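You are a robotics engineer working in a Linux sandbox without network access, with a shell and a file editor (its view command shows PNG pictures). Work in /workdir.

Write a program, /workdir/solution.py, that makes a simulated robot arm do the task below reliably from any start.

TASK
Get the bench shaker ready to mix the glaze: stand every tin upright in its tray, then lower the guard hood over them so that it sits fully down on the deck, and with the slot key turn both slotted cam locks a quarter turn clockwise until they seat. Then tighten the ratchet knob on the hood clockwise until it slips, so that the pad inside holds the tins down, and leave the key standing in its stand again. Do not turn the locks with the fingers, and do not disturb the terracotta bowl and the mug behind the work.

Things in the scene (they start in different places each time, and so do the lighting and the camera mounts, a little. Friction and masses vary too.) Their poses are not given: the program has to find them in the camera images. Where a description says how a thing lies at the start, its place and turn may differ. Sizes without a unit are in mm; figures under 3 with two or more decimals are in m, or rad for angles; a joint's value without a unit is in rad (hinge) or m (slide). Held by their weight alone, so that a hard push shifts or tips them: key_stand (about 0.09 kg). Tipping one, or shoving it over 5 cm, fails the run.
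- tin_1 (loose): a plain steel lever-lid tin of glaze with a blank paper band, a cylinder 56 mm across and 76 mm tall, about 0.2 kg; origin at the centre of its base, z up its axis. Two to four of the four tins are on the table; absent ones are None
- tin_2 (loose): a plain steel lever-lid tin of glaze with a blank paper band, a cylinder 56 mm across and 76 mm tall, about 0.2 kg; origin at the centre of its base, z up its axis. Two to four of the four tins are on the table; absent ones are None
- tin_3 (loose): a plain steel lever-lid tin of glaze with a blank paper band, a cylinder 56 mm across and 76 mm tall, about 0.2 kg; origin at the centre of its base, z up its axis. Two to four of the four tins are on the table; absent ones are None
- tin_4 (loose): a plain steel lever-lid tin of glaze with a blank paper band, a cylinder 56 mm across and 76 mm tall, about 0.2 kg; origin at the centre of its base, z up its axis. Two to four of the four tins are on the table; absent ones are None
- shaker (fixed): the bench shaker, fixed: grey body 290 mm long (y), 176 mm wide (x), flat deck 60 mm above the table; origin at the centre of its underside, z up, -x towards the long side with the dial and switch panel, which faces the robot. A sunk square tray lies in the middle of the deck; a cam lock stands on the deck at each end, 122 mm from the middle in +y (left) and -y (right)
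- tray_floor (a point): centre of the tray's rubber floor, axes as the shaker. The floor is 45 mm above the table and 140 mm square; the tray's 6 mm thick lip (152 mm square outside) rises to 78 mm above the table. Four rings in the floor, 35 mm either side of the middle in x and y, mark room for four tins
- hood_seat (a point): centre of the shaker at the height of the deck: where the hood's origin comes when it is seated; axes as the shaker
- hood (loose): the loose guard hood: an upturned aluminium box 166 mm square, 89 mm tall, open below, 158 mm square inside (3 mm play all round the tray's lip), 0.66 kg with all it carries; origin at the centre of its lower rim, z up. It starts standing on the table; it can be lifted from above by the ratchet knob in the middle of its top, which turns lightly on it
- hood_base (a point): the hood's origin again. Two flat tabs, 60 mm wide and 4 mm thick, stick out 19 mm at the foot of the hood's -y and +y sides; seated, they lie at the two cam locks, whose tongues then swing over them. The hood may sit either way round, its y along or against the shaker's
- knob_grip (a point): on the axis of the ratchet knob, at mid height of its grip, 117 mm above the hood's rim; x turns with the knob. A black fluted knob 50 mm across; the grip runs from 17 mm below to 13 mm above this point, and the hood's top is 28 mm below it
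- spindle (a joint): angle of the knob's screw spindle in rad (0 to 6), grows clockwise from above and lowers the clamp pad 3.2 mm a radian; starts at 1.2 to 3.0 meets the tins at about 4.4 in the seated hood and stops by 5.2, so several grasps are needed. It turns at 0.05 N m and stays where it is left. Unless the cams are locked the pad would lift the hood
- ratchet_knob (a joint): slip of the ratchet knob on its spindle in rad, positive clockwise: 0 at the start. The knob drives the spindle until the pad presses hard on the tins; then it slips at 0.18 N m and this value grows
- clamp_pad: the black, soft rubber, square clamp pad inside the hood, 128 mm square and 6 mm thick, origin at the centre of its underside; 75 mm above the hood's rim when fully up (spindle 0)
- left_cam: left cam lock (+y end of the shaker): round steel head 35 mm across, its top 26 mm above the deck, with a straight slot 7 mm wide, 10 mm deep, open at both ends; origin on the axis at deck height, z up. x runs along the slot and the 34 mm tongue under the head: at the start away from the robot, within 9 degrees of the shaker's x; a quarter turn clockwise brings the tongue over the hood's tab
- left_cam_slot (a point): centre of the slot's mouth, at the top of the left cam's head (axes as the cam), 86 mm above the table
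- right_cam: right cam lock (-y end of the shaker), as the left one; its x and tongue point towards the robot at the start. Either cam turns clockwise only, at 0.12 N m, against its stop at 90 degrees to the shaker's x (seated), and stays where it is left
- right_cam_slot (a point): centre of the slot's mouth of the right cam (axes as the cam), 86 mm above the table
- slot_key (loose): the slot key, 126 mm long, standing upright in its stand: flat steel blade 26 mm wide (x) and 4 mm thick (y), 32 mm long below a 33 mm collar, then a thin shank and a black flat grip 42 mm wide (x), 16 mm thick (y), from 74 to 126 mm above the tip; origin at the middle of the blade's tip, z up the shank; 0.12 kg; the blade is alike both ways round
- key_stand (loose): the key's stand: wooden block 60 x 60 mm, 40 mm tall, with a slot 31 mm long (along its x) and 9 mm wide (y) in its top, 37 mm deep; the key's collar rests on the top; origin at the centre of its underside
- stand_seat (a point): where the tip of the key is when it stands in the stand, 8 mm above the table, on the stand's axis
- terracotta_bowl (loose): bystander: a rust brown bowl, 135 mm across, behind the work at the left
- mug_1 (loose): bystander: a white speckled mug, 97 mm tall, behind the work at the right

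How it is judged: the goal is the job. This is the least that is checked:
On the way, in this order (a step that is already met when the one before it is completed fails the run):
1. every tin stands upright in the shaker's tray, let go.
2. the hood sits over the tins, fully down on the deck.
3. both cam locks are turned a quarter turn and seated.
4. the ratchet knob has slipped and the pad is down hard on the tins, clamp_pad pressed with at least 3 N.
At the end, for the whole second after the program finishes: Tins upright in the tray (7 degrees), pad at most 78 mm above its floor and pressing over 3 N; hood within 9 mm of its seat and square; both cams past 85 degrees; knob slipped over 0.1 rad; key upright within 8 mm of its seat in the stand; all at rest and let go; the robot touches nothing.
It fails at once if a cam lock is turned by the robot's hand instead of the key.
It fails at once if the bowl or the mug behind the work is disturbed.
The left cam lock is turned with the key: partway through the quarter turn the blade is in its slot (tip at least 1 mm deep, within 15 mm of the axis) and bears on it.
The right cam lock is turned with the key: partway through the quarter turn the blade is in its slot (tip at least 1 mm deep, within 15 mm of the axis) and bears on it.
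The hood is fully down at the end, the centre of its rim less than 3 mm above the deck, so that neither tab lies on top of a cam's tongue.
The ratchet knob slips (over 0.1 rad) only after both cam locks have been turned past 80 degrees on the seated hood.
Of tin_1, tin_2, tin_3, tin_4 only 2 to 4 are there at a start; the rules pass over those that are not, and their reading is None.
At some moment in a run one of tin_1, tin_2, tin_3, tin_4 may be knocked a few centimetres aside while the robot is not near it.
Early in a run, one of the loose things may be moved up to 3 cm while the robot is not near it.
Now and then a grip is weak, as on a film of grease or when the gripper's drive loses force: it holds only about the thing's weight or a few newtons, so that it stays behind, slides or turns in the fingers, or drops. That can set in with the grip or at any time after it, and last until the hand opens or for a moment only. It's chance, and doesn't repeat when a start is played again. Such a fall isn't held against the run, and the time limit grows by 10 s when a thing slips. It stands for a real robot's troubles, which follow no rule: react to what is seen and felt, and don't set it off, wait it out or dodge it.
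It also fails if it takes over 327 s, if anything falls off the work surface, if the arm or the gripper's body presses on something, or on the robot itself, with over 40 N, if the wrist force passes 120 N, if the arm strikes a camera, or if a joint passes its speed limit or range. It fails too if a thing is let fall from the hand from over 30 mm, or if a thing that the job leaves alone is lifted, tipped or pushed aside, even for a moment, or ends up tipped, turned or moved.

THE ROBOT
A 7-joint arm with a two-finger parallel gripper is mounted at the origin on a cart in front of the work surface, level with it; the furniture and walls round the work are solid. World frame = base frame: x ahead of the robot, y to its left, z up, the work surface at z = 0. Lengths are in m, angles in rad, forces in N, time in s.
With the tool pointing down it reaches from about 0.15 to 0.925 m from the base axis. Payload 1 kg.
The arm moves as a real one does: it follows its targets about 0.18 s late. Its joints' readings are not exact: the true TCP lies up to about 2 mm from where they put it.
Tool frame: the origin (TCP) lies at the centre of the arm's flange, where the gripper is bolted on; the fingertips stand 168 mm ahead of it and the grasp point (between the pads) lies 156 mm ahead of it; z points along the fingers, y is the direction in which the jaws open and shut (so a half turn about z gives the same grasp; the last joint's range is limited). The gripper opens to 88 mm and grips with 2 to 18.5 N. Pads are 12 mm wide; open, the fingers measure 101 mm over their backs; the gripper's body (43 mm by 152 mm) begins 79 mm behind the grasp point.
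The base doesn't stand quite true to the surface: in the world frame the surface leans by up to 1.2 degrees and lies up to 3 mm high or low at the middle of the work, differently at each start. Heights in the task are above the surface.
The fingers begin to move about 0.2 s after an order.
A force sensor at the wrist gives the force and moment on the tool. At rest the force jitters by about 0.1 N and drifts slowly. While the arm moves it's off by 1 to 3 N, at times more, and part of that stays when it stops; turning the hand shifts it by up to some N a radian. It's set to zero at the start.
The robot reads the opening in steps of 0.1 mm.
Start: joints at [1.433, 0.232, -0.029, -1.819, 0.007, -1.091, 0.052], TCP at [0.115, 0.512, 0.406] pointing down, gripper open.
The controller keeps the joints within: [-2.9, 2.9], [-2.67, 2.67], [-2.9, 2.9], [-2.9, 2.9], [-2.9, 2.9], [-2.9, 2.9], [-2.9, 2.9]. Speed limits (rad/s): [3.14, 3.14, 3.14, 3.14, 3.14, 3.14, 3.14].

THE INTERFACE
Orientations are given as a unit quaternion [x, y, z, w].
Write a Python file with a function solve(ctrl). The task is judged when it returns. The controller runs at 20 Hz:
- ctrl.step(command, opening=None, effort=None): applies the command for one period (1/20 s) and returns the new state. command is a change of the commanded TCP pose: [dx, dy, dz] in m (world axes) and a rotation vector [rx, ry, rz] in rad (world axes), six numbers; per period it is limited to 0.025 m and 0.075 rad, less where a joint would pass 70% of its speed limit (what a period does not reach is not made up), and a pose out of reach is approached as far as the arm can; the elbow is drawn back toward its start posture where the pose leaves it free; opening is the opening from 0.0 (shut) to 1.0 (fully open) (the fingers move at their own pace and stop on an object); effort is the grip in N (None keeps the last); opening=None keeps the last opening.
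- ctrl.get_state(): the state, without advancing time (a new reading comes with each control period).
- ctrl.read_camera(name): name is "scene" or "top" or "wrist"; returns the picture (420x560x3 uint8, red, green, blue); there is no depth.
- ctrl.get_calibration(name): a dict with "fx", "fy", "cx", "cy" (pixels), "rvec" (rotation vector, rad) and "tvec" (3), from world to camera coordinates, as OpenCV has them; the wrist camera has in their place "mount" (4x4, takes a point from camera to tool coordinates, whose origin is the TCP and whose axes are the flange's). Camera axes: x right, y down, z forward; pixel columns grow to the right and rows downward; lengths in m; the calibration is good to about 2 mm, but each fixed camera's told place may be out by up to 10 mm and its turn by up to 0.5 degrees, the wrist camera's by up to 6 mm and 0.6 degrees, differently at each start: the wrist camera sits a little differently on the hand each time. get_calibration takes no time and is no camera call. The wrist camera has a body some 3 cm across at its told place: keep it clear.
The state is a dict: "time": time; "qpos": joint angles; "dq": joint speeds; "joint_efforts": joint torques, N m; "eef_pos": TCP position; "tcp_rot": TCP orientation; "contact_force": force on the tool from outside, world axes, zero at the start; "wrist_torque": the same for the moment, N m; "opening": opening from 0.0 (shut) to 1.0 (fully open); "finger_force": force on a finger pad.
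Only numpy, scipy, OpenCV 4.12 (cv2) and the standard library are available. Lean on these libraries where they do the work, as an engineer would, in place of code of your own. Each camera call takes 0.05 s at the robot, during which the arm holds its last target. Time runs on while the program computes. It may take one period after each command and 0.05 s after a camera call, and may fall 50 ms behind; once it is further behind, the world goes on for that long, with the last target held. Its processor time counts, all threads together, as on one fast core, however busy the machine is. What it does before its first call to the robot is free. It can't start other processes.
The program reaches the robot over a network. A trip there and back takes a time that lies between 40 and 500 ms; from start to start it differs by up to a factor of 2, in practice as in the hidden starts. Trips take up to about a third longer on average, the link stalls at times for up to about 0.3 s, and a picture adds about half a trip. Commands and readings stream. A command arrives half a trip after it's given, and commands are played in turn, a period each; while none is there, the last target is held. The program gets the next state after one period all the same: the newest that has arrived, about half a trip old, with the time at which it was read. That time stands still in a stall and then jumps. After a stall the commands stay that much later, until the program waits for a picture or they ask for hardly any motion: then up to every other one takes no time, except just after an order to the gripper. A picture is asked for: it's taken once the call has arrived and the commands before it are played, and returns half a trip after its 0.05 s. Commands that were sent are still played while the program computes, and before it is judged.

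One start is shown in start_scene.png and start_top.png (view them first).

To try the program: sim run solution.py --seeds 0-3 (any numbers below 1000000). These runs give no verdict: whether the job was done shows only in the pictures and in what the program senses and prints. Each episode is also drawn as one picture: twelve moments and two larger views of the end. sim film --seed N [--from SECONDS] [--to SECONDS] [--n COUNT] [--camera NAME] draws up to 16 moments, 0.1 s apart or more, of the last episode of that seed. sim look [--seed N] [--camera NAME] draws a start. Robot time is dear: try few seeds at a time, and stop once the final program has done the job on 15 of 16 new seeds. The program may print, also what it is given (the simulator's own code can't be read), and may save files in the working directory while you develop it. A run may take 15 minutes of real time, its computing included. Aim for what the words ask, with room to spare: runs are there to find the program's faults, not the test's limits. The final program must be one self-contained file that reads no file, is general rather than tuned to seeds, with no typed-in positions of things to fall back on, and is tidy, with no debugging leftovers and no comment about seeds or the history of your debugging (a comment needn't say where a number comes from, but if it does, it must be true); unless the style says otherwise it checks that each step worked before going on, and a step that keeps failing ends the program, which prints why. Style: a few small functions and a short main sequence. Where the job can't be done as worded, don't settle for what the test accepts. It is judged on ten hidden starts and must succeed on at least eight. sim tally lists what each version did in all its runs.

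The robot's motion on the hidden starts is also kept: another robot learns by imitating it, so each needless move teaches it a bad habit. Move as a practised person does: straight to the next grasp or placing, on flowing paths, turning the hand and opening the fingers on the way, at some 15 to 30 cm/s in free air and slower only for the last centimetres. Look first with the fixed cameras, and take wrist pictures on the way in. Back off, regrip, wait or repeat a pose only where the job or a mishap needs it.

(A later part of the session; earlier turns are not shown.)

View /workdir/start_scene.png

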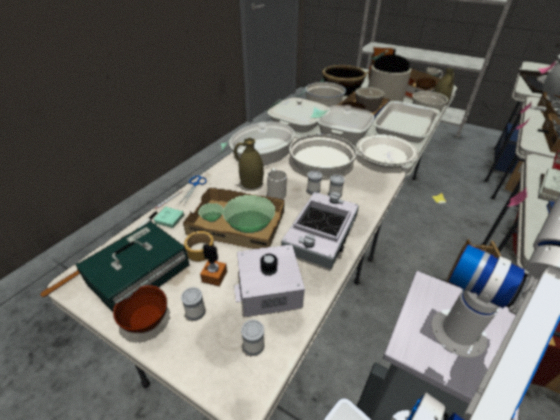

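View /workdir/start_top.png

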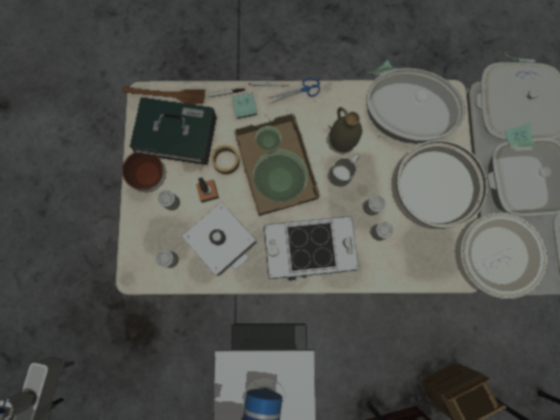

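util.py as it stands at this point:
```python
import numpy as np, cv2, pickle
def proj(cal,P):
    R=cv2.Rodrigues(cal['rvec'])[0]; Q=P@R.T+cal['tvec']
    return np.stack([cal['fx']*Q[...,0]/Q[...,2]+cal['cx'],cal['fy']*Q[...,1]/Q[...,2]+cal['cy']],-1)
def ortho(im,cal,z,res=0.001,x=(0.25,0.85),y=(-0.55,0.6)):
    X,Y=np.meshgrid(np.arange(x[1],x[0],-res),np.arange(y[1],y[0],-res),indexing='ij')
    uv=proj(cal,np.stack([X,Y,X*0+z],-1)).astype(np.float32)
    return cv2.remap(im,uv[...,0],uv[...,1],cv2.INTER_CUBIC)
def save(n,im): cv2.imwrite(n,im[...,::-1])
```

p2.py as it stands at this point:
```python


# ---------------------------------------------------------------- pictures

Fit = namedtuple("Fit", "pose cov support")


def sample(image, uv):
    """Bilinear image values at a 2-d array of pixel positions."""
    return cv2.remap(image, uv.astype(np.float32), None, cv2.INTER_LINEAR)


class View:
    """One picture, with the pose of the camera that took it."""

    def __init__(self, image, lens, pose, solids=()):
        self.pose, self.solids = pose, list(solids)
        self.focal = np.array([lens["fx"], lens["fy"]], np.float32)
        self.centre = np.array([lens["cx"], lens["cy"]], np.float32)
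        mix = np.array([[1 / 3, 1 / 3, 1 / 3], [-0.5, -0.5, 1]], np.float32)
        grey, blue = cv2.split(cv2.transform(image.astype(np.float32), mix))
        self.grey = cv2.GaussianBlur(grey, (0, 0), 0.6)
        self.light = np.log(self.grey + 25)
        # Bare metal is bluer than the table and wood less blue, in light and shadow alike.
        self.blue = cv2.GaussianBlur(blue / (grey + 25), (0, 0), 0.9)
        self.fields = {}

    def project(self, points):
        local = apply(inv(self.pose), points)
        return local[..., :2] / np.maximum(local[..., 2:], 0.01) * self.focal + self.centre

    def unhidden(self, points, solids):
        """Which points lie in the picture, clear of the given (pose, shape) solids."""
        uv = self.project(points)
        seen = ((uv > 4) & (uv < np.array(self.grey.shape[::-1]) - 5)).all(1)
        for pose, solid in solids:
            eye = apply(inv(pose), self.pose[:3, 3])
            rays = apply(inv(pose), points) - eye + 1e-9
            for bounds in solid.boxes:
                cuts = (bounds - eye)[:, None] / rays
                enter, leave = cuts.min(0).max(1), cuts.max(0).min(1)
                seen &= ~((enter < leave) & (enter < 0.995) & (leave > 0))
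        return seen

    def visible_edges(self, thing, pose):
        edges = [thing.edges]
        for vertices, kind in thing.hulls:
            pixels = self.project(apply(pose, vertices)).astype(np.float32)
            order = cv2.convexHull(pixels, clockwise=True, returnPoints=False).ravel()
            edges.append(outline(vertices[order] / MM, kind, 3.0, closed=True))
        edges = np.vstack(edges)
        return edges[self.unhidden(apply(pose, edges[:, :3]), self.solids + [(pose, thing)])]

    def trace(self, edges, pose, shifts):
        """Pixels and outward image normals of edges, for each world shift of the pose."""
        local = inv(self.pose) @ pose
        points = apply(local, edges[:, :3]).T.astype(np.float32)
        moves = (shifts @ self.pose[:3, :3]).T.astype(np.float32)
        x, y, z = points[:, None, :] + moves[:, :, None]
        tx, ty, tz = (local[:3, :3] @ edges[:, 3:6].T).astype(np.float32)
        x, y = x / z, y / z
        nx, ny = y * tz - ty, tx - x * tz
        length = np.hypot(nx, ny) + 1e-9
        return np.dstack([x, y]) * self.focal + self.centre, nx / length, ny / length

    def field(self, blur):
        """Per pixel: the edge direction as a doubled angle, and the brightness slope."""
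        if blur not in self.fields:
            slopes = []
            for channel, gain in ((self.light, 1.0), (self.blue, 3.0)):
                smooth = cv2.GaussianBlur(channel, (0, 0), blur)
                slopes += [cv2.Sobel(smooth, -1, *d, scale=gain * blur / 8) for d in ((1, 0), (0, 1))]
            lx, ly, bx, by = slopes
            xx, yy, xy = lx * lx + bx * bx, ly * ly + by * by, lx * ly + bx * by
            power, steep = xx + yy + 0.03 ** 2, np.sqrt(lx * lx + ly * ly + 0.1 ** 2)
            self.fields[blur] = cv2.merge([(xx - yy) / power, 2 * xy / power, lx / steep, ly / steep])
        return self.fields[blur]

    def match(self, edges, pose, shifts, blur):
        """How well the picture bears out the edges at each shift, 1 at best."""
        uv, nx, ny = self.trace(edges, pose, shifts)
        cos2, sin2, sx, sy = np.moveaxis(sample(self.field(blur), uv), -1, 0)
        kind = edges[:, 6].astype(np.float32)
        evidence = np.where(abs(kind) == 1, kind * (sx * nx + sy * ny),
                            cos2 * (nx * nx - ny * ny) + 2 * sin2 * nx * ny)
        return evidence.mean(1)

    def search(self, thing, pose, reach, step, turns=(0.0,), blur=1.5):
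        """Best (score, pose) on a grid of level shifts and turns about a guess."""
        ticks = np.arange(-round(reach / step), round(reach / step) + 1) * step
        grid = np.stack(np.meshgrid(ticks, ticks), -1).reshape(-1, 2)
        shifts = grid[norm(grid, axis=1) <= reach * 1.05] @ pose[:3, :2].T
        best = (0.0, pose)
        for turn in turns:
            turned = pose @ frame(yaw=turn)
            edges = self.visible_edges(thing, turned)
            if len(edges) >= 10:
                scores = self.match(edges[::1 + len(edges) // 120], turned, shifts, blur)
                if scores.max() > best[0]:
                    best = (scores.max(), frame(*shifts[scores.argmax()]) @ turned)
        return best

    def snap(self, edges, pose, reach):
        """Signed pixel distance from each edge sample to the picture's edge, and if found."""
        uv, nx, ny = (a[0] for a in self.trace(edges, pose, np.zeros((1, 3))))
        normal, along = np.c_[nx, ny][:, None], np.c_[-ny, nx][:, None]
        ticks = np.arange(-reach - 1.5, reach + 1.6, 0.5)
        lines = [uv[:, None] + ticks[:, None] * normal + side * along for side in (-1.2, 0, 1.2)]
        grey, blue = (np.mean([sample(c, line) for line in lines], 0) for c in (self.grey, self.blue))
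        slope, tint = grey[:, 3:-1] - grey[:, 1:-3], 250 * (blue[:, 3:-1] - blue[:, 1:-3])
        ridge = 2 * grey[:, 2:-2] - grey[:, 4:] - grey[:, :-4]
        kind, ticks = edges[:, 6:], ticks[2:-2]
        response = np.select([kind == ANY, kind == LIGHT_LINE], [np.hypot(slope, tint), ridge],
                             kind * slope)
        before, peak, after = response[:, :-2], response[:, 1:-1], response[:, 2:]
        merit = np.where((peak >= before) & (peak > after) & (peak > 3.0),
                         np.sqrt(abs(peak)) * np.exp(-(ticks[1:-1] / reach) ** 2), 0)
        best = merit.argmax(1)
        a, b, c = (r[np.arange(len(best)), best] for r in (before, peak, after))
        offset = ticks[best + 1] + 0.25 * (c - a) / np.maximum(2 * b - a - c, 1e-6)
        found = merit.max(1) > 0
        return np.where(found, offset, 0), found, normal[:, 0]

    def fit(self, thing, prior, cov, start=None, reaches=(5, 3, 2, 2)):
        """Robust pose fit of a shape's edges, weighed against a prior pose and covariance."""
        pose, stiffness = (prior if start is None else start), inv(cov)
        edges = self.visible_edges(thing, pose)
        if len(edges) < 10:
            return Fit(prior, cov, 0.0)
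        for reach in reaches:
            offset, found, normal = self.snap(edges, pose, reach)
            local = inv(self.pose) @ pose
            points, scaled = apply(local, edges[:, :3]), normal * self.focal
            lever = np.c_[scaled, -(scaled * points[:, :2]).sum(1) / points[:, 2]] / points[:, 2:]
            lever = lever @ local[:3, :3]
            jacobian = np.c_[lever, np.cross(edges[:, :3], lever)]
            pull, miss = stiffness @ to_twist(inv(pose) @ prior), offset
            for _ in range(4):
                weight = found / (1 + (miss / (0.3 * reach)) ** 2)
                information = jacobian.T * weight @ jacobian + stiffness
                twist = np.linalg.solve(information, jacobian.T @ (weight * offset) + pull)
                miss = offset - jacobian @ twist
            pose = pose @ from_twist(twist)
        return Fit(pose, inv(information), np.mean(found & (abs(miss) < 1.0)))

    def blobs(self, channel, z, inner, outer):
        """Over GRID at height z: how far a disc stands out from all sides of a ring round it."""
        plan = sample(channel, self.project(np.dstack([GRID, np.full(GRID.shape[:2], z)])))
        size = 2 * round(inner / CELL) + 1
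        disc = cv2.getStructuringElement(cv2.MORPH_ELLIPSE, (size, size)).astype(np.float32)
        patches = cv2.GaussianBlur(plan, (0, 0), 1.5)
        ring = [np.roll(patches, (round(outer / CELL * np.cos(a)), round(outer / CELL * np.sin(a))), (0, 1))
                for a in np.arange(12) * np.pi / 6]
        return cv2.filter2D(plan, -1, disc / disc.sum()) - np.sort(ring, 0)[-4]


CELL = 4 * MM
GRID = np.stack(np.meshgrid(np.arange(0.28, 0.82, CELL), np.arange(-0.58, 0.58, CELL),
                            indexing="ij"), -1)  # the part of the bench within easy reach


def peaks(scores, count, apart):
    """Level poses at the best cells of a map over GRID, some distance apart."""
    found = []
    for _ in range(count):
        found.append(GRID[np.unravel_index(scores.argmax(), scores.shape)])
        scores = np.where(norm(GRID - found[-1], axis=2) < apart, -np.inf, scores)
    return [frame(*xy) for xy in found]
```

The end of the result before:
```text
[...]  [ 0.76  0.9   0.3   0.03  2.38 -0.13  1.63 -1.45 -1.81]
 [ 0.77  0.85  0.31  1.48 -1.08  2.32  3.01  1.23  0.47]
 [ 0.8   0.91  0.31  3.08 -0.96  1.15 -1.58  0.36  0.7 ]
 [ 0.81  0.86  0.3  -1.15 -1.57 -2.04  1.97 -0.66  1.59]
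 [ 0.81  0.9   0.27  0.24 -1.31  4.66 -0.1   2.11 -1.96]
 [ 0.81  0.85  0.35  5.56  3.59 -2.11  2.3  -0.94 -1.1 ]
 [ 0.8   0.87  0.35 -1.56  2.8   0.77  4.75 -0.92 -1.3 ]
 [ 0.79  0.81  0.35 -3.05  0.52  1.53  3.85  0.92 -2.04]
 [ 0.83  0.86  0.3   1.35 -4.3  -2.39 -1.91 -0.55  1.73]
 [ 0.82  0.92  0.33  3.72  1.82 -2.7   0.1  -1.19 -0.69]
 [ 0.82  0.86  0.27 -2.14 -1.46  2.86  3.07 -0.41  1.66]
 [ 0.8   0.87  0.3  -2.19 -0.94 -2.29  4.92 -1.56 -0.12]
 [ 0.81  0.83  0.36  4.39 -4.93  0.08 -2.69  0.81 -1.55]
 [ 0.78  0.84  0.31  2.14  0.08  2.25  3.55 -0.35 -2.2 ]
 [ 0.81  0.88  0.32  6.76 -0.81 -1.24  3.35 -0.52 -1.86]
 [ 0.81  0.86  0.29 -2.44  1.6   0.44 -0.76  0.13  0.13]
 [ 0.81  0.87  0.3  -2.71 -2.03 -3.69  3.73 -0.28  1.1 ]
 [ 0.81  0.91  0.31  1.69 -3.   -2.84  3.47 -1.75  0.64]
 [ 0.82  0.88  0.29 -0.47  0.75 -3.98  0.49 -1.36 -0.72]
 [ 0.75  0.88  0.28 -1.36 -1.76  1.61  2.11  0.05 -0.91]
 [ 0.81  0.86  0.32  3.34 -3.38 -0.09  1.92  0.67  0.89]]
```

```bash
cd /workdir; cat > p1.py <<'E'


SPOTS = corners(35, 35)
LIP = ([box(76, 3, 45, 77.5, (0, y)) for y in (-73.3, 73.3)]
       + [box(3, 76, 45, 77.5, (x, 0)) for x in (-73.3, 73.3)])
SHAKER_FAR = shape([rectangle(70, 70, z, DARK_INSIDE, 12) for z in (45, 78)]
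                   + [rectangle(87, 144, 59, ANY, 14)], boxes=LIP)
SHAKER = shape([circle(29.3, 45.5, LIGHT_LINE, 40, at) for at in SPOTS]
               + [rectangle(70, 70, 45, DARK_INSIDE, 7), rectangle(84.8, 141.6, 60, LIGHT_INSIDE, 9)]
               + [circle(3.8, 61, DARK_INSIDE, 8, at) for at in corners(76.2, 137.5)],
               boxes=LIP + [box(18, 18, 60, 86, (0, y)) for y in (-122, 122)])
CAMS = {"left": frame(y=0.122, z=0.060), "right": frame(y=-0.122, z=0.060, yaw=np.pi)}
CAM = shape([outline([(-15, y, 26), (15, y, 26)], pitch=2) for y in (-3.5, 3.5)]
            + [outline([(18, -8, 9), (34, -8, 9), (34, 8, 9), (18, 8, 9)], pitch=2)],
            boxes=[box(16, 12, 0, 25), box(12, 16, 0, 25)])
TABS = [outline([(30 * s, 83 * s, 4), (30 * s, 102 * s, 4), (-30 * s, 102 * s, 4), (-30 * s, 83 * s, 4)])
        for s in (1, -1)]
HOOD_BULK = [box(82, 82, 0, 88), box(17, 17, 88, 128)]
HOOD_FAR = shape([rectangle(82.5, 82.5, 89, pitch=8), circle(13, 130, LIGHT_INSIDE, 12), *TABS],
                 [drum(24, 100, 130, DARK_INSIDE)], HOOD_BULK)
HOOD = shape([rectangle(82.5, 82.5, 89), circle(13, 130.5, LIGHT_INSIDE, 24), *TABS]
             + [circle(4, 90, DARK_INSIDE, 12, at) for at in corners(68, 68)], boxes=HOOD_BULK)
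HOOD_SOLID = shape(boxes=[box(85, 85, 0, 90), box(32, 104, 0, 5), box(26, 26, 90, 131)])
TIN = shape([circle(28, 76, count=40)], [drum(28, 0, 76)])
TIN_SOLID = shape(boxes=[box(30, 22, 0, 77), box(22, 30, 0, 77)])
STAND_WITH_KEY = shape([rectangle(30, 30, 40)], [block(30, 30, 0, 40), block(21, 8, 82, 134, DARK_INSIDE)],
                       [box(19, 6.5, 84, 132), box(29, 29, 0, 39)])
STAND = shape([rectangle(30, 30, 40, pitch=3)], [block(30, 30, 0, 40)], [box(29, 29, 0, 39)])
KEY = shape([circle(16.5, 35)], [block(21, 8, 74, 126, DARK_INSIDE)], [box(19, 6.5, 76, 124)])
KEY_SOLID = shape(boxes=[box(22, 9, 73, 127), box(17, 17, 31, 37), box(14, 3, 0, 32)])
MUG = shape([circle(40, 97)], [drum(40, 0, 97)])
PADS = shape(hulls=[(np.array([(x, s * y, z) for x in (-6, 6) for y in (44.3, 46.3) for z in (-10.5, 37.5)])
                     * MM, DARK_INSIDE) for s in (1, -1)])


def gripper_solid(width):
    """The fingers and body at an opening, in the hand frame."""
    parts = [(8, 10, -13, 40), (11, 22, 40, 68), (20, 45, 62, 80)]
    return shape(boxes=[box(24, 78, 76, 120)]
                 + [box(x, thick / 2, low, high, (0, s * (width / MM + thick - 2) / 2))
                    for x, thick, low, high in parts for s in (1, -1)])
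E
python3 - <<'E'
s=open('p2.py').read()
s=s.replace('''    def match(self, edges, pose, shifts, blur):
        """How well the picture bears out the edges at each shift, 1 at best."""''','''    def evidence(self, edges, pose, shifts, blur):
        """How well the picture bears out each edge sample at each shift, 1 at best."""''')
s=s.replace('''        evidence = np.where(abs(kind) == 1, kind * (sx * nx + sy * ny),
                            cos2 * (nx * nx - ny * ny) + 2 * sin2 * nx * ny)
        return evidence.mean(1)
''','''        return np.where(abs(kind) == 1, kind * (sx * nx + sy * ny),
                        cos2 * (nx * nx - ny * ny) + 2 * sin2 * nx * ny)
''')
s=s.replace("self.match(edges[::1 + len(edges) // 120], turned, shifts, blur)","self.evidence(edges[::1 + len(edges) // 100], turned, shifts, blur).mean(1)")
s=s.replace('''turns=(0.0,), blur=1.5):
        """Best (score, pose) on a grid of level shifts and turns about a guess."""''','''turns=(0.0,), lifts=(0.0,), blur=1.5):
        """Best (score, pose) on a grid of shifts, turns and lifts about a guess."""''')
s=s.replace('''        grid = np.stack(np.meshgrid(ticks, ticks), -1).reshape(-1, 2)
        shifts = grid[norm(grid, axis=1) <= reach * 1.05] @ pose[:3, :2].T
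''','''        grid = np.stack(np.meshgrid(ticks, ticks, lifts), -1).reshape(-1, 3)
        shifts = grid[norm(grid[:, :2], axis=1) <= reach * 1.05] @ pose[:3, :3].T
''')
s=s.replace('''

CELL = 4''','''
    def scan(self, thing):
        """Over GRID: the evidence for a shape's plain edges standing there."""
        rows = np.dstack([GRID, np.zeros(GRID.shape[:2])])
        return np.array([self.evidence(thing.edges[::2], frame(), row, 1.0).mean(1) for row in rows])


CELL = 4''')
open('p2.py','w').write(s)
E
cat > p3.py <<'E'


# ---------------------------------------------------------------- the robot

PERIOD = 0.05
FAST, BRISK, SLOW, CREEP = 0.30, 0.16, 0.06, 0.03  # m/s
TURN_RATE = 1.3  # rad/s
FULL_OPENING, GRIP_FORCE = 0.088, 18.5
PICTURE_AGE = 0.076  # a picture is this much older than the state that comes with it
TOOL_TO_HAND = frame(z=0.156) @ np.diag([1.0, -1, -1, 1])


def azimuth(pose):
    return np.arctan2(pose[1, 3], pose[0, 3])


def wrist_turn(pose):
    """How far a hand pose turns the wrist anticlockwise from the middle of its range."""
    return wrap(yaw_of(pose) - azimuth(pose))


def to_coords(pose):
    """Position, tilt and yaw of the hand; straight paths in these keep the wrist in range."""
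    yaw = azimuth(pose) + wrist_turn(pose)
    return np.r_[to_twist(pose @ frame(yaw=-yaw))[:5], yaw]


def from_coords(coords):
    return from_twist(np.r_[coords[:5], 0]) @ frame(yaw=coords[5])


def smooth_path(points, durations):
    """One point per period along straight legs, with rounded corners and soft ends."""
    times = np.r_[0, np.cumsum(durations)]
    window = np.hanning(9)[1:-1]
    ticks = np.arange(2 - len(window), times[-1] / PERIOD + len(window)) * PERIOD
    return np.transpose([np.convolve(np.interp(ticks, times, column), window / window.sum(), "valid")
                         for column in np.transpose(points)])


class Robot:
    """Hand motion, gripper, force sensor and wrist camera."""

    def __init__(self, ctrl):
        self.ctrl, self.state = ctrl, ctrl.get_state()
        self.target, self.order = self.hand(), FULL_OPENING
        self.lens = ctrl.get_calibration("wrist")
        self.mount = inv(TOOL_TO_HAND) @ self.lens["mount"]

    def hand(self):
        tool = frame(*self.state["eef_pos"])
        tool[:3, :3] = Rotation.from_quat(self.state["tcp_rot"]).as_matrix()
        return tool @ TOOL_TO_HAND

    def width(self):
        return self.state["opening"] * FULL_OPENING

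    def force(self):
        return np.array(self.state["contact_force"])

    def torque(self):
        """Moment that resists a clockwise turn of the hand."""
        return self.state["wrist_torque"][2]

    def step(self, pose):
        old, new = self.target @ inv(TOOL_TO_HAND), pose @ inv(TOOL_TO_HAND)
        command = np.r_[new[:3, 3] - old[:3, 3], to_twist(new @ inv(old))[3:]]
        self.state = self.ctrl.step(command, self.order / FULL_OPENING, GRIP_FORCE)
        self.target = pose

    def follow(self, poses, stop=None):
        """Streams hand poses; False if the stop condition cut them short."""
        for pose in poses:
            self.step(pose)
            if stop and stop():
                return False
        return True

    def move(self, *legs, stop=None):
        """One flowing move through (pose, speed) legs."""
        points = np.array([to_coords(self.target)] + [to_coords(pose) for pose, _ in legs])
        durations = [max(norm(d[:3]) / speed, abs(d[5]) / TURN_RATE, norm(d[3:5]) / 0.6, 1e-3)
                     for d, (_, speed) in zip(np.diff(points, axis=0), legs)]
        return self.follow(map(from_coords, smooth_path(points, durations)), stop)

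    def hold(self, seconds, stop=None):
        return self.follow([self.target] * round(seconds / PERIOD), stop)

    def settle(self, within=0.7 * MM):
        """Lets the arm catch up with its target."""
        self.hold(1.0, lambda: norm(to_twist(inv(self.target) @ self.hand()) * [1, 1, 1, .1, .1, .1]) < within)

    def grasp(self):
        """Closes the fingers and returns the width at which they stop."""
        self.order, start, history = 0.0, self.width(), [self.state]

        def stopped():
            history.append(self.state)
            earlier = [s for s in history if s["time"] < self.state["time"] - 0.09]
            return (earlier and self.width() < start - 2 * MM
                    and abs(earlier[-1]["opening"] * FULL_OPENING - self.width()) < 0.3 * MM)

        self.hold(2.5, stopped)
        return self.width()

    def release(self, width):
        self.order, start = width, self.width()
        self.hold(2.0, lambda: self.width() > min(start + 4 * MM, width - MM))

    def photo(self, solids=()):
        """A wrist View, with the hand's pose and its doubt at the moment of exposure."""
        before, start = self.hand(), self.state["time"]
        image = self.ctrl.read_camera("wrist")
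        self.state = self.ctrl.get_state()
        travel = to_twist(inv(before) @ self.hand())
        share = 1 - PICTURE_AGE / max(self.state["time"] - start, PICTURE_AGE)
        hand = before @ from_twist(travel * share)
        view = View(image, self.lens, hand @ self.mount, [(hand, gripper_solid(self.width())), *solids])
        view.hand, view.doubt = hand, np.outer(travel, travel) * 0.25 ** 2
        return view

    def fixed_view(self, name):
        lens = self.ctrl.get_calibration(name)
        image = self.ctrl.read_camera(name)
        self.state = self.ctrl.get_state()
        return View(image, lens, inv(from_twist(np.r_[lens["tvec"], lens["rvec"]])))


# ---------------------------------------------------------------- the bench

WORK_DEPTH = 0.68  # tins stand nearer than this; behind lies clutter
CAM_ANGLES = np.arange(-100, 14.1, 0.5) * DEG


def clear_of(pose, radius):
    return norm(GRID - pose[:2, 3], axis=2) > radius


def rank(top, scene, thing, guesses, turns=(0.0,), slack=0.024):
    """(score, pose) of a shape near each guess, best first, judged in both fixed views."""
    found = [top.search(thing, guess, 0.012, 0.003, turns, blur=1.0) for guess in guesses]
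    found = [(score + scene.search(thing, pose, slack, 0.003, blur=1.0)[0], pose) for score, pose in found]
    return sorted(found, key=lambda pair: -pair[0])


def best(name, ranking):
    if ranking[0][0] < 0.8:
        raise Failure(f"the fixed cameras do not show the {name}")
    return ranking[0][1]


def find_tins(top, scene, free):
    """(score, pose) of the upright tins on the free cells of GRID, best first."""
    steel = [np.clip(view.blobs(view.blue, 0.076, 0.022, 0.040), -0.01, 0.05) * 6 for view in (top, scene)]
    steel = steel[0] + cv2.dilate(steel[1], np.ones((9, 9)))
    guesses = peaks((top.scan(TIN) + steel) * (free & (GRID[..., 0] < WORK_DEPTH)), 8, 0.035)
    found = [(score + steel[~clear_of(pose, CELL)].max(initial=0), pose)
             for score, pose in rank(top, scene, TIN, guesses)]
    tins = []
    for score, pose in sorted(found, key=lambda pair: -pair[0]):
        if score > 0.95 and all(gap(pose, other) > 0.055 for _, other in tins):
            tins.append((score, pose))
    return tins


class Bench:
    """What is known of the work. Loose things are kept in the frame of the shaker."""

    def __init__(self, robot):
        self.robot = robot
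        self.cov = np.zeros((12, 12))  # of the camera mount and the shaker's pose
        self.cov[:6, :6], self.cov[6:, 6:] = spread(3, 3, 0.35, 0.35), spread(12, 4, 0.7, 1.5)
        self.cam_votes = {side: np.zeros(len(CAM_ANGLES)) for side in CAMS}
        self.loaded, self.hood_on, self.key_out = [], False, False
        self.survey(robot.fixed_view("top"), robot.fixed_view("scene"))
        self.calibrate_on_pads(robot.photo())

    def survey(self, top, scene):
        """Rough places of everything, from the fixed cameras."""
        guesses = peaks(top.blobs(-top.light, 0.05, 0.06, 0.11), 3, 0.1)
        shaker = best("shaker", rank(top, scene, SHAKER_FAR, guesses, np.arange(-36, 37, 3) * DEG, 0.036))
        self.shaker = top.fit(SHAKER_FAR, shaker, spread(5, 0.1, 0.05, 3), reaches=(2, 2)).pose
        seen = scene.search(SHAKER_FAR, self.shaker, 0.04, 0.002, blur=1.0)[1]
        scene.pose = self.shaker @ inv(seen) @ scene.pose
        free = clear_of(self.shaker, 0.15)

        guesses = peaks(top.blobs(-top.light, 0.125, 0.025, 0.045) * free, 5, 0.06)
        hood = best("hood", rank(top, scene, HOOD_FAR, guesses, np.arange(-90, 90, 5) * DEG))
        free &= clear_of(hood, 0.1)

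        wood, grip = top.blobs(-top.blue, 0.04, 0.03, 0.06), top.blobs(-top.light, 0.09, 0.025, 0.06)
        guesses = peaks(np.minimum(wood, grip) * free, 4, 0.05)
        stand = best("key", rank(top, scene, STAND_WITH_KEY, guesses, np.arange(-90, 90, 7.5) * DEG))
        free &= clear_of(stand, 0.06)

        behind = free & (GRID[..., 0] > shaker[0, 3] + 0.1)
        bowl = peaks(top.blobs(-top.blue, 0.05, 0.06, 0.085) * (behind & (GRID[..., 1] > 0)), 1, 0.1)[0]
        white = top.blobs(top.light, 0.097, 0.04, 0.07) > -0.3
        mug = rank(top, scene, MUG, peaks(top.scan(MUG) * (behind & white & (GRID[..., 1] < 0)), 5, 0.04))[0][1]
        tins = [pose for score, pose in find_tins(top, scene, free & clear_of(bowl, 0.08))
                if score > 1.35 or gap(pose, mug) > 0.06][:4]

        local = inv(self.shaker)
        self.hood, self.stand, self.bowl, self.mug = (local @ pose for pose in (hood, stand, bowl, mug))
        self.tins = [local @ pose for pose in tins]

    def absorb(self, view, thing, pose, of_shaker, noise, start):
        """Kalman update of the mount and the shaker from the fit of a shape of known pose."""
        model = np.c_[-adjoint(inv(pose) @ view.pose), np.eye(6) * of_shaker]
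        expected = model @ self.cov @ model.T + noise
        fit = view.fit(thing, pose, expected, start)
        if fit.support < 0.45:
            return False
        gain = self.cov @ model.T @ inv(expected)
        change = gain @ to_twist(inv(pose) @ fit.pose)
        self.cov -= gain @ (expected - fit.cov) @ gain.T
        self.robot.mount = self.robot.mount @ from_twist(change[:6])
        self.shaker = self.shaker @ from_twist(change[6:])
        view.pose, view.shaker = view.hand @ self.robot.mount, fit.pose
        view.shaker = view.pose @ from_twist(-change[:6]) @ inv(view.pose) @ fit.pose
        return True

    def calibrate_on_pads(self, view):
        view.solids = []
        start = view.search(PADS, view.hand, 0.008, 0.0008, lifts=np.arange(-6, 7, 2) * MM, blur=1.0)[1]
        self.absorb(view, PADS, view.hand, False, spread(0.5, 1.0, 0.3, 0.2), start)

    def solids(self):
        """Things standing about that can hide others in a picture."""
        return [(self.shaker @ tin, TIN_SOLID) for tin in self.loaded + self.tins] + [
            (self.shaker @ self.hood, HOOD_SOLID)] * (self.hood is not None)

    def see_shaker(self, view):
        """Refines the shaker's pose, the mount and the cams' angles from a wrist view."""
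        reach = min(3 * np.sqrt(self.cov[6, 6] + self.cov[7, 7]), 0.03)
        start = self.shaker
        if reach > 0.008:
            start = view.search(SHAKER, start, reach, 0.0015, np.array([-1.5, 0, 1.5]) * DEG)[1]
        lever = adjoint(inv(self.shaker) @ view.hand)
        noise = lever @ (view.doubt + spread(0.25, 0.25, 0.03, 0.05)) @ lever.T
        if not self.absorb(view, SHAKER, self.shaker, True, noise, start):
            return False
        for side in CAMS:
            self.cam_votes[side] += cam_evidence(view, view.shaker @ CAMS[side])
        return True

    def cam(self, side):
        """World pose of a cam lock before its turn."""
        votes = np.where(abs(CAM_ANGLES) < 11 * DEG, self.cam_votes[side], -np.inf)
        return self.shaker @ CAMS[side] @ frame(yaw=CAM_ANGLES[votes.argmax()])

    def obstacles(self):
        """Rows of x, y, radius and height, in the frame of the shaker."""
        discs = [(tin, 28, tin[2, 3] / MM + 76) for tin in self.loaded + self.tins]
        discs += [(self.stand, 43, 40 if self.key_out else 134), (self.bowl, 70, 70), (self.mug, 48, 97)]
        discs += [(frame(x * MM, y * MM), 48, 78) for x in (-50, 50) for y in (-108, -36, 36, 108)]
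        discs += [(cam, 18, 86) for cam in CAMS.values()]
        if self.hood is not None:
            base = self.hood[2, 3] / MM
            discs += [(self.hood @ frame(x * MM, y * MM), 30, base + 89)
                      for x in (-60, -20, 20, 60) for y in (-60, -20, 20, 60)]
            discs.append((self.hood, 25, base + 130))
        return np.array([[*pose[:2, 3], radius * MM, height * MM] for pose, radius, height in discs])

    def ceiling(self, start, end, radius):
        """Height of the tallest thing within a radius of the way between two world poses."""
        a, b = ((inv(self.shaker) @ pose)[:2, 3] for pose in (start, end))
        discs = self.obstacles()
        along = np.clip((discs[:, :2] - a) @ (b - a) / max((b - a) @ (b - a), 1e-9), 0, 1)
        near = norm(discs[:, :2] - a - along[:, None] * (b - a), axis=1) < discs[:, 2] + radius
        return discs[near, 3].max(initial=0)

    def finger_room(self, hand, width):
        """Least gap between the open fingers at a world pose and anything as high as they are."""
        local, discs = inv(self.shaker) @ hand, self.obstacles()
        discs = discs[(discs[:, 3] > local[2, 3] - 0.014) & (norm(discs[:, :2] - local[:2, 3], axis=1) > 0.02)]
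        tips = apply(local, np.array([[0, s * (width / 2 + 0.005), 0] for s in (1, -1)]))[:, None, :2]
        return (norm(discs[:, :2] - tips, axis=2) - discs[:, 2] - 0.008).min(initial=1)


def cam_evidence(view, cam):
    """Summed evidence in a view for each of CAM_ANGLES, of a cam with this unturned pose."""
    turns = Rotation.from_euler("z", CAM_ANGLES[:, None]).as_matrix()
    points, tangents = (np.einsum("kij,nj->kni", turns, CAM.edges[:, i:i + 3]).reshape(-1, 3) for i in (0, 3))
    edges = np.c_[points, tangents, np.zeros(len(points))]
    seen = view.unhidden(apply(cam, points), view.solids + [(cam, CAM)])
    return (view.evidence(edges, cam, np.zeros((1, 3)), 0.7)[0] * seen).reshape(len(turns), -1).sum(1)
E
cat > p4.py <<'E'


# ---------------------------------------------------------------- the job

TIN_GRASP, KNOB_GRASP, KEY_GRASP = 0.058, 0.114, 0.103  # grasp point above each thing's origin
TIN_OPENING, KNOB_OPENING, KEY_OPENING = 0.078, 0.072, 0.040
FINGERTIPS = 0.012  # below the grasp point


def travel(robot, bench, goal, hang=FINGERTIPS, radius=0.06, rise=0.0, stop=None):
    """Up, across and down to a goal, with whatever hangs below the hand clear of everything."""
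    height = bench.ceiling(robot.target, goal, radius) + hang + 0.022
    below = [height - (inv(bench.shaker) @ pose)[2, 3] for pose in (robot.target, goal)]
    legs = [(raised(robot.target, max(below[0], rise, 0)), 0.22), (raised(goal, max(below[1], 0)), FAST),
            (goal, BRISK)]
    return robot.move(*legs, stop=stop)


def descend(robot, goal, slow=0.012, speed=SLOW, stop=None):
    """Lines up over a goal on the way down, then goes the last stretch slowly."""
    drop = (inv(goal) @ robot.target)[2, 3]
    aligned = max(slow, 0.55 * drop)
    return robot.move((raised(goal, aligned), BRISK), (raised(goal, slow), BRISK), (goal, speed), stop=stop)


def tin_grasp(robot, bench, tin, next_yaw):
    """Hand pose on a tin with room for the fingers and the least turning."""
    def cost(hand):
        turning = abs(wrap(yaw_of(hand) - yaw_of(robot.target))) + 0.8 * abs(wrap(yaw_of(hand) - next_yaw))
        return turning + 150 * max(0.022 - bench.finger_room(hand, TIN_OPENING), 0)

    base = raised(tin, TIN_GRASP)
    return min((base @ frame(yaw=azimuth(tin) - yaw_of(tin) + turn) for turn in np.arange(-120, 121, 10) * DEG),
               key=cost)


def load_tin(robot, bench):
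    guess = bench.tins.pop(int(np.argmin([gap(bench.shaker @ tin, robot.target) for tin in bench.tins])))
    count = len(bench.loaded)
    spot = frame(*np.array(SPOTS[(1, 0, 3, 2)[count]]) * MM, 0.045, (45, -45, 45, -45)[count] * DEG)
    place_yaw = yaw_of(bench.shaker @ spot)
    robot.order = TIN_OPENING
    hover = raised(tin_grasp(robot, bench, bench.shaker @ guess, place_yaw), 0.095)
    travel(robot, bench, hover)
    view = robot.photo(bench.solids())
    score, start = view.search(TIN, bench.shaker @ guess, 0.07, 0.0025, blur=2.0)
    fit = view.fit(TIN, start, spread(5, 3, 0.3, 1))
    print("tin", score, fit.support, to_twist(inv(bench.shaker @ guess) @ fit.pose)[:3] / MM)
    descend(robot, tin_grasp(robot, bench, frame(*fit.pose[:3, 3]), place_yaw))
    print("grasp", robot.grasp())
    travel(robot, bench, raised(bench.shaker @ spot, TIN_GRASP + 0.06), hang=TIN_GRASP, radius=0.05, rise=0.03)
    robot.settle(3 * MM)
    view = robot.photo(bench.solids())
    held = view.fit(TIN, raised(view.hand, -TIN_GRASP), spread(3, 3, 2, 1), reaches=(10, 5, 3, 2))
    grip = inv(view.hand) @ held.pose
    view.solids.append((held.pose, TIN_SOLID))
    print("held", held.support, to_twist(grip) / MM, bench.see_shaker(view))
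    descend(robot, bench.shaker @ spot @ inv(grip))
    robot.settle()
    bench.loaded.append(spot)
    robot.release(0.070)
    view = robot.photo(bench.solids())
    print("shaker", bench.see_shaker(view), to_twist(bench.shaker) / MM)
    fit = view.fit(TIN, bench.shaker @ spot, spread(3, 3, 2, 1), reaches=(10, 5, 3, 2))
    print("placed", fit.support, to_twist(inv(bench.shaker @ spot) @ fit.pose) / MM)


def fit_hood(robot, bench):
    hood = bench.shaker @ bench.hood
    hands = [raised(hood, KNOB_GRASP) @ frame(yaw=turn) for turn in (np.pi / 2, -np.pi / 2)]
    seats = [bench.shaker @ frame(z=0.060, yaw=turn) for turn in (0, np.pi)]
    options = [(hand, seat) for hand in hands for seat in seats]

    def turning(option):
        yaws = [to_coords(p)[5] for p in (robot.target, option[0], option[1] @ inv(hood) @ option[0])]
        return np.abs(np.diff(yaws)).sum() + 0.3 * abs(yaws[2]) + 9 * (abs(wrist_turn(option[0])) > 2.4)

    hand, seat = min(options, key=turning)
    grip = inv(hand) @ hood
    robot.order = KNOB_OPENING
    travel(robot, bench, raised(hand, 0.07))
    view = robot.photo()
    score, start = view.search(HOOD_FAR, hood, 0.045, 0.003, np.arange(-15, 16, 3) * DEG, blur=2.0)
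    fit = view.fit(HOOD, start, spread(5, 2, 0.3, 3))
    print("hood", score, fit.support, to_twist(inv(hood) @ fit.pose) / MM)
    descend(robot, fit.pose @ inv(grip))
    print("grasp", robot.grasp())
    bench.hood = None
    travel(robot, bench, raised(seat, 0.042) @ inv(grip), hang=KNOB_GRASP + 0.005, radius=0.13)
    robot.settle()
    view = robot.photo()
    held = view.fit(HOOD, view.hand @ grip, spread(3, 3, 2, 3), reaches=(12, 6, 3, 2, 2))
    print("held", held.support, to_twist(inv(view.hand @ grip) @ held.pose) / MM)
    grip = inv(view.hand) @ held.pose
    view.solids.append((held.pose, HOOD_SOLID))
    turn = inv(bench.shaker) @ seat
    print("shaker", bench.see_shaker(view), to_twist(bench.shaker) / MM)
    goal = bench.shaker @ turn @ inv(grip)
    rest = robot.force()
    print("down", robot.move((raised(goal, 0.034), CREEP), (goal, CREEP), stop=lambda: robot.force()[2] > rest[2] + 10))
    robot.settle()
    print(robot.force() - rest, to_twist(inv(goal) @ robot.hand()) / MM)
    robot.release(KNOB_OPENING)
    view = robot.photo()
    fit = view.fit(HOOD, bench.shaker @ turn, spread(2, 3, 1, 2), reaches=(8, 4, 2, 2))
    bench.hood = inv(bench.shaker) @ fit.pose
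    print("seated", fit.support, to_twist(inv(turn) @ bench.hood) / MM)


def lock_cams(robot, bench):
    stand = bench.shaker @ bench.stand
    stand = min((stand, stand @ frame(yaw=np.pi)), key=lambda pose: abs(wrist_turn(pose)))
    travel(robot, bench, raised(stand, 0.18))
    robot.order = KEY_OPENING
    view = robot.photo(bench.solids())
    score, start = view.search(STAND_WITH_KEY, stand, 0.045, 0.003, np.arange(-15, 16, 5) * DEG, blur=2.0)
    fit = view.fit(STAND_WITH_KEY, start, spread(5, 2, 0.3, 5))
    print("stand", score, fit.support, to_twist(inv(stand) @ fit.pose) / MM)
    stand = fit.pose
    descend(robot, raised(stand, 0.008 + KEY_GRASP))
    print("grasp", robot.grasp())
    bench.key_out = True
    view = robot.photo(bench.solids())
    held = view.fit(KEY, raised(view.hand, -KEY_GRASP), spread(1.5, 2, 1, 0.2))
    print("key", held.support, to_twist(inv(view.hand) @ held.pose) / MM)
    grip = frame(z=-KEY_GRASP)
    for side in CAMS:
        cam = bench.cam(side)
        print(side, yaw_of(inv(bench.shaker @ CAMS[side]) @ cam) / DEG)
        slot = min((cam, cam @ frame(yaw=np.pi)), key=lambda pose: abs(wrist_turn(pose)))
        travel(robot, bench, raised(slot, 0.040) @ inv(grip), hang=KEY_GRASP, radius=0.02, rise=0.05)
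        robot.settle()
        view = robot.photo(bench.solids())
        held = view.fit(KEY, view.hand @ grip, spread(1.5, 2, 1, 0.2))
        print("key", held.support, to_twist(inv(view.hand) @ held.pose) / MM)
        rest = robot.force()
        goal = raised(slot, 0.0185) @ inv(grip)
        print("in", robot.move((goal, CREEP), stop=lambda: robot.force()[2] > rest[2] + 6))
        robot.settle()
        print(robot.force() - rest, to_twist(inv(goal) @ robot.hand()) / MM)
        sweep = 90 * DEG + yaw_of(inv(bench.shaker @ CAMS[side]) @ cam) + 9 * DEG
        angles = smooth_path([[0], [sweep - 0.15], [sweep]], [(sweep - 0.15) / 1.0, 0.5])[:, 0]
        axis = raised(slot, 0.0185)
        robot.follow(axis @ frame(yaw=-a) @ inv(grip) for a in angles)
        robot.hold(0.4)
        robot.move((axis @ frame(yaw=-sweep + 8 * DEG) @ inv(grip), SLOW))
        robot.photo()
    travel(robot, bench, raised(stand, 0.055) @ inv(grip), hang=KEY_GRASP, radius=0.02, rise=0.03)
    robot.settle()
    view = robot.photo(bench.solids())
    held = view.fit(KEY, view.hand @ grip, spread(1.5, 2, 1, 0.2))
    print("key", held.support, to_twist(inv(view.hand) @ held.pose) / MM)
    view.solids.append((held.pose, KEY_SOLID))
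    fit = view.fit(STAND, stand, spread(2, 1, 0.2, 2))
    print("stand", fit.support, to_twist(inv(stand) @ fit.pose) / MM)
    rest = robot.force()
    print(robot.move((raised(stand, 0.008) @ inv(grip), SLOW), stop=lambda: robot.force()[2] > rest[2] + 6))
    robot.settle()
    robot.release(KNOB_OPENING)
    robot.photo()
    bench.key_out = False


def tighten_knob(robot, bench):
    knob = raised(bench.shaker @ bench.hood, KNOB_GRASP)
    knob = knob @ frame(yaw=2.3 - wrist_turn(knob))
    travel(robot, bench, raised(knob, 0.05))
    view = robot.photo()
    fit = view.fit(HOOD, bench.shaker @ bench.hood, spread(2, 1, 0.3, 2))
    print("hood", fit.support, to_twist(inv(bench.shaker @ bench.hood) @ fit.pose) / MM)
    descend(robot, knob)
    print("grasp", robot.grasp())
    robot.photo()
    robot.follow(knob @ frame(yaw=-a) for a in smooth_path([[0], [4.6]], [4.6 / 1.2])[:, 0])
    robot.settle()
    robot.photo()
    robot.release(KNOB_OPENING)
    robot.move((raised(robot.target, 0.06), BRISK))
    robot.settle()


def solve(ctrl):
    robot = Robot(ctrl)
    try:
        bench = Bench(robot)
        while bench.tins:
            load_tin(robot, bench)
        fit_hood(robot, bench)
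        lock_cams(robot, bench)
        tighten_knob(robot, bench)
    except Failure as reason:
        print("Stopped:", reason)
E
cat > tail.py <<'E'


# ---- development harness
import pickle as _p, traceback as _tb, os as _os, time as _time
np.set_printoptions(precision=2,suppress=True,linewidth=170)
_solve=solve; _L=dict(steps=[],pics=[],fits=[])
_fit=View.fit
def _f(self,thing,prior,cov,start=None,**k):
    r=_fit(self,thing,prior,cov,start,**k)
    name=[n for n,v in globals().items() if v is thing]
    _L['fits'].append(dict(pic=self.idx,name=name[0] if name else '?',prior=prior,start=start,cov=cov,pose=r.pose,support=r.support,cam=self.pose.copy(),hand=getattr(self,'hand',None),solids=[(p,tuple(s)) for p,s in self.solids],k=k))
    return r
View.fit=_f
_init=View.__init__
def _i(self,*a,**k): _init(self,*a,**k); self.idx=len(_L['pics'])-1; _L['pics'][-1]['cam']=self.pose.copy()
View.__init__=_i
class _C:
    def __init__(s,c): s.c=c
    def __getattr__(s,n): return getattr(s.c,n)
    def step(s,cmd,o=None,e=None):
        if _HOOK: cmd,o,e=_HOOK(s,cmd,o,e)
        r=s.c.step(cmd,o,e); _L['steps'].append((np.array(cmd),o,r)); return r
    def read_camera(s,n):
        a=s.c.get_state(); im=s.c.read_camera(n); _L['pics'].append(dict(name=n,im=im,a=a,b=s.c.get_state(),cal=s.c.get_calibration(n),n=len(_L['steps']))); return im
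_HOOK=None
_print=print
def solve(ctrl):
    global print
    def print(*a): _print(f"[{ctrl.get_state()['time']:5.1f}|{len(_L['pics'])-1}]",*[round(float(x),4) if isinstance(x,(float,np.floating)) else x for x in a])
    try: _solve(_C(ctrl))
    except Exception: _print(_tb.format_exc())
    _L['end']={n:ctrl.read_camera(n) for n in('top','scene','wrist')}
    _p.dump(_L,open(f'runs/tmp_{_TAG}.pkl','wb'))
E
cat > go.sh <<'E'
#!/bin/bash
# usage: go.sh seed [hookfile]
cd /workdir; mkdir -p runs
cat p0.py p1.py p2.py p3.py p4.py > solution.py
(cat solution.py tail.py; echo "_TAG=$1"; [ -n "$2" ] && cat $2) > dev_$1.py
sim run dev_$1.py --seeds $1; rm dev_$1.py; mv runs/tmp_$1.pkl runs/r$1.pkl
E
cat > show.py <<'E'
import sys,pickle
exec(open('solution.py').read())
from util import save
np.set_printoptions(precision=2,suppress=True,linewidth=170)
def load(s): return pickle.load(open(f'runs/r{s}.pkl','rb'))
def view(L,f):
    p=L['pics'][f['pic']]; v=View(p['im'],p['cal'],f['cam'],[(a,Shape(*b)) for a,b in f['solids']]); v.hand=f['hand']; return v
def draw(L,i,k=1.5):
    im=cv2.resize(L['pics'][i]['im'],None,fx=k,fy=k,interpolation=cv2.INTER_CUBIC); y=20
    for f in L['fits']:
        if f['pic']==i and f['name'] in globals():
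            v=view(L,f); e=v.visible_edges(globals()[f['name']],f['pose'])
            cv2.putText(im,f"{i} {f['name']} {f['support']:.2f}",(5,y),0,.6,(255,0,255),2); y+=20
            if len(e)==0: continue
            o,fo,_=v.snap(e,f['pose'],2)
            for u,g in zip(v.project(apply(f['pose'],e[:,:3])),fo&(abs(o)<1)): cv2.circle(im,tuple(np.round((u+.5)*k-.5).astype(int).tolist()),1,(0,255,0) if g else (255,0,0),-1)
    return im
def sheet(ims,c,name):
    ims=list(ims)+[ims[0]*0]*(-len(ims)%c); save(name,np.vstack([np.hstack(ims[i:i+c]) for i in range(0,len(ims),c)]))
if __name__=='__main__' and len(sys.argv)>2:
    L=load(sys.argv[1]); ids=list(map(int,sys.argv[2].split(','))); k=1.5 if len(ids)<=4 else 1
    sheet([draw(L,i,k) for i in ids],2 if k>1 else 3,sys.argv[3] if len(sys.argv)>3 else 'a.png')
E
chmod +x go.sh; time ./go.sh 0
```

```text
seed 0: ran (61.15 s, 0.65 s of it while the program computed)
  peaks (forces smoothed over 0.04 s; joint_speed as a share of its limit): {'wrist_N': 9.48, 'joint_speed': 0.54}
  printed:
    [  2.4|3] tin 0.7791 0.8926 [-9.75 -0.81  5.91]
    [  3.9|3] grasp 0.0557
    [  6.0|4] held 0.9333 [  0.05   0.89 -58.15  10.72 -10.24  -3.88] True
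    [  7.6|5] shaker True [ 476.32  154.69    3.71   13.78    2.16 -188.58]
    [  7.6|5] placed 0.0 [ 0.  0. -0. -0. -0.  0.]
    [  9.3|6] tin 0.7954 0.953 [ 0.99  0.96 -2.38]
    [ 10.9|6] grasp 0.0557
    [ 13.2|7] held 0.975 [  1.07   0.44 -57.85   3.02  -4.49  -0.39] True
    [ 14.8|8] shaker True [ 476.96  154.27    3.66   13.61    1.7  -190.  ]
    [ 14.8|8] placed 0.0 [-0. -0.  0.  0. -0.  0.]
    [ 16.7|9] hood 0.8014 0.9771 [ 1.06  4.81 -0.06 -2.28  0.72  1.99]
    [ 18.2|9] grasp 0.0466
    [ 21.1|10] held 0.8652 [ 0.16 -2.35  0.65 -0.61 -2.63 -6.34]
    [ 21.2|10] shaker True [ 477.01  154.24    3.64   13.79    1.55 -189.93]
    [ 22.9|10] down True
    [ 23.1|10] [ 0.14 -0.25 -0.08] [ 0.21  0.06  0.65 -0.18 -0.62 -0.05]
    [ 23.6|11] seated 0.8116 [-0.52 -0.79 -0.47 -7.01 -0.42  2.72]
    [ 26.3|12] stand 0.8335 0.7788 [-1.33  1.55 -0.15  4.41 -2.15  4.57]
    [ 27.9|12] grasp 0.0158
    [ 28.2|13] key 0.7077 [   0.67    0.12 -103.68    9.51  -21.35   -0.32]
    [ 28.2|13] left -6.5
    [ 30.8|14] key 0.7538 [  -0.01    0.2  -104.46    8.91  -18.41   -0.57]
    [ 31.8|14] in True
    [ 32.0|14] [-0.05 -0.01 -0.05] [ 0.22 -0.13  0.63 -0.15 -0.67  0.03]
    [ 35.3|15] right -5.5
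    [ 38.8|16] key 0.7538 [   0.04    0.53 -103.54   12.4   -15.36   -0.54]
    [ 39.9|16] in True
    [ 40.1|16] [-0.18 -0.07 -0.16] [ 0.17 -0.1   0.59 -0.07 -0.57  0.08]
    [ 47.1|18] key 0.6615 [   0.37    0.32 -103.43   10.75  -17.29   -0.38]
    [ 47.1|18] stand 1.0 [ 0.11 -0.12 -0.19 -0.43  1.43  3.7 ]
    [ 48.2|18] True
    [ 51.6|20] hood 0.8797 [  2.27   1.26   0.64   4.9    4.91 -21.66]
    [ 52.9|20] grasp 0.0466
seed 0 drawn, picture: /workdir/pics/film_44_0.png
1 run

real	1m1.876s
user	0m0.049s
sys	0m0.012s
```

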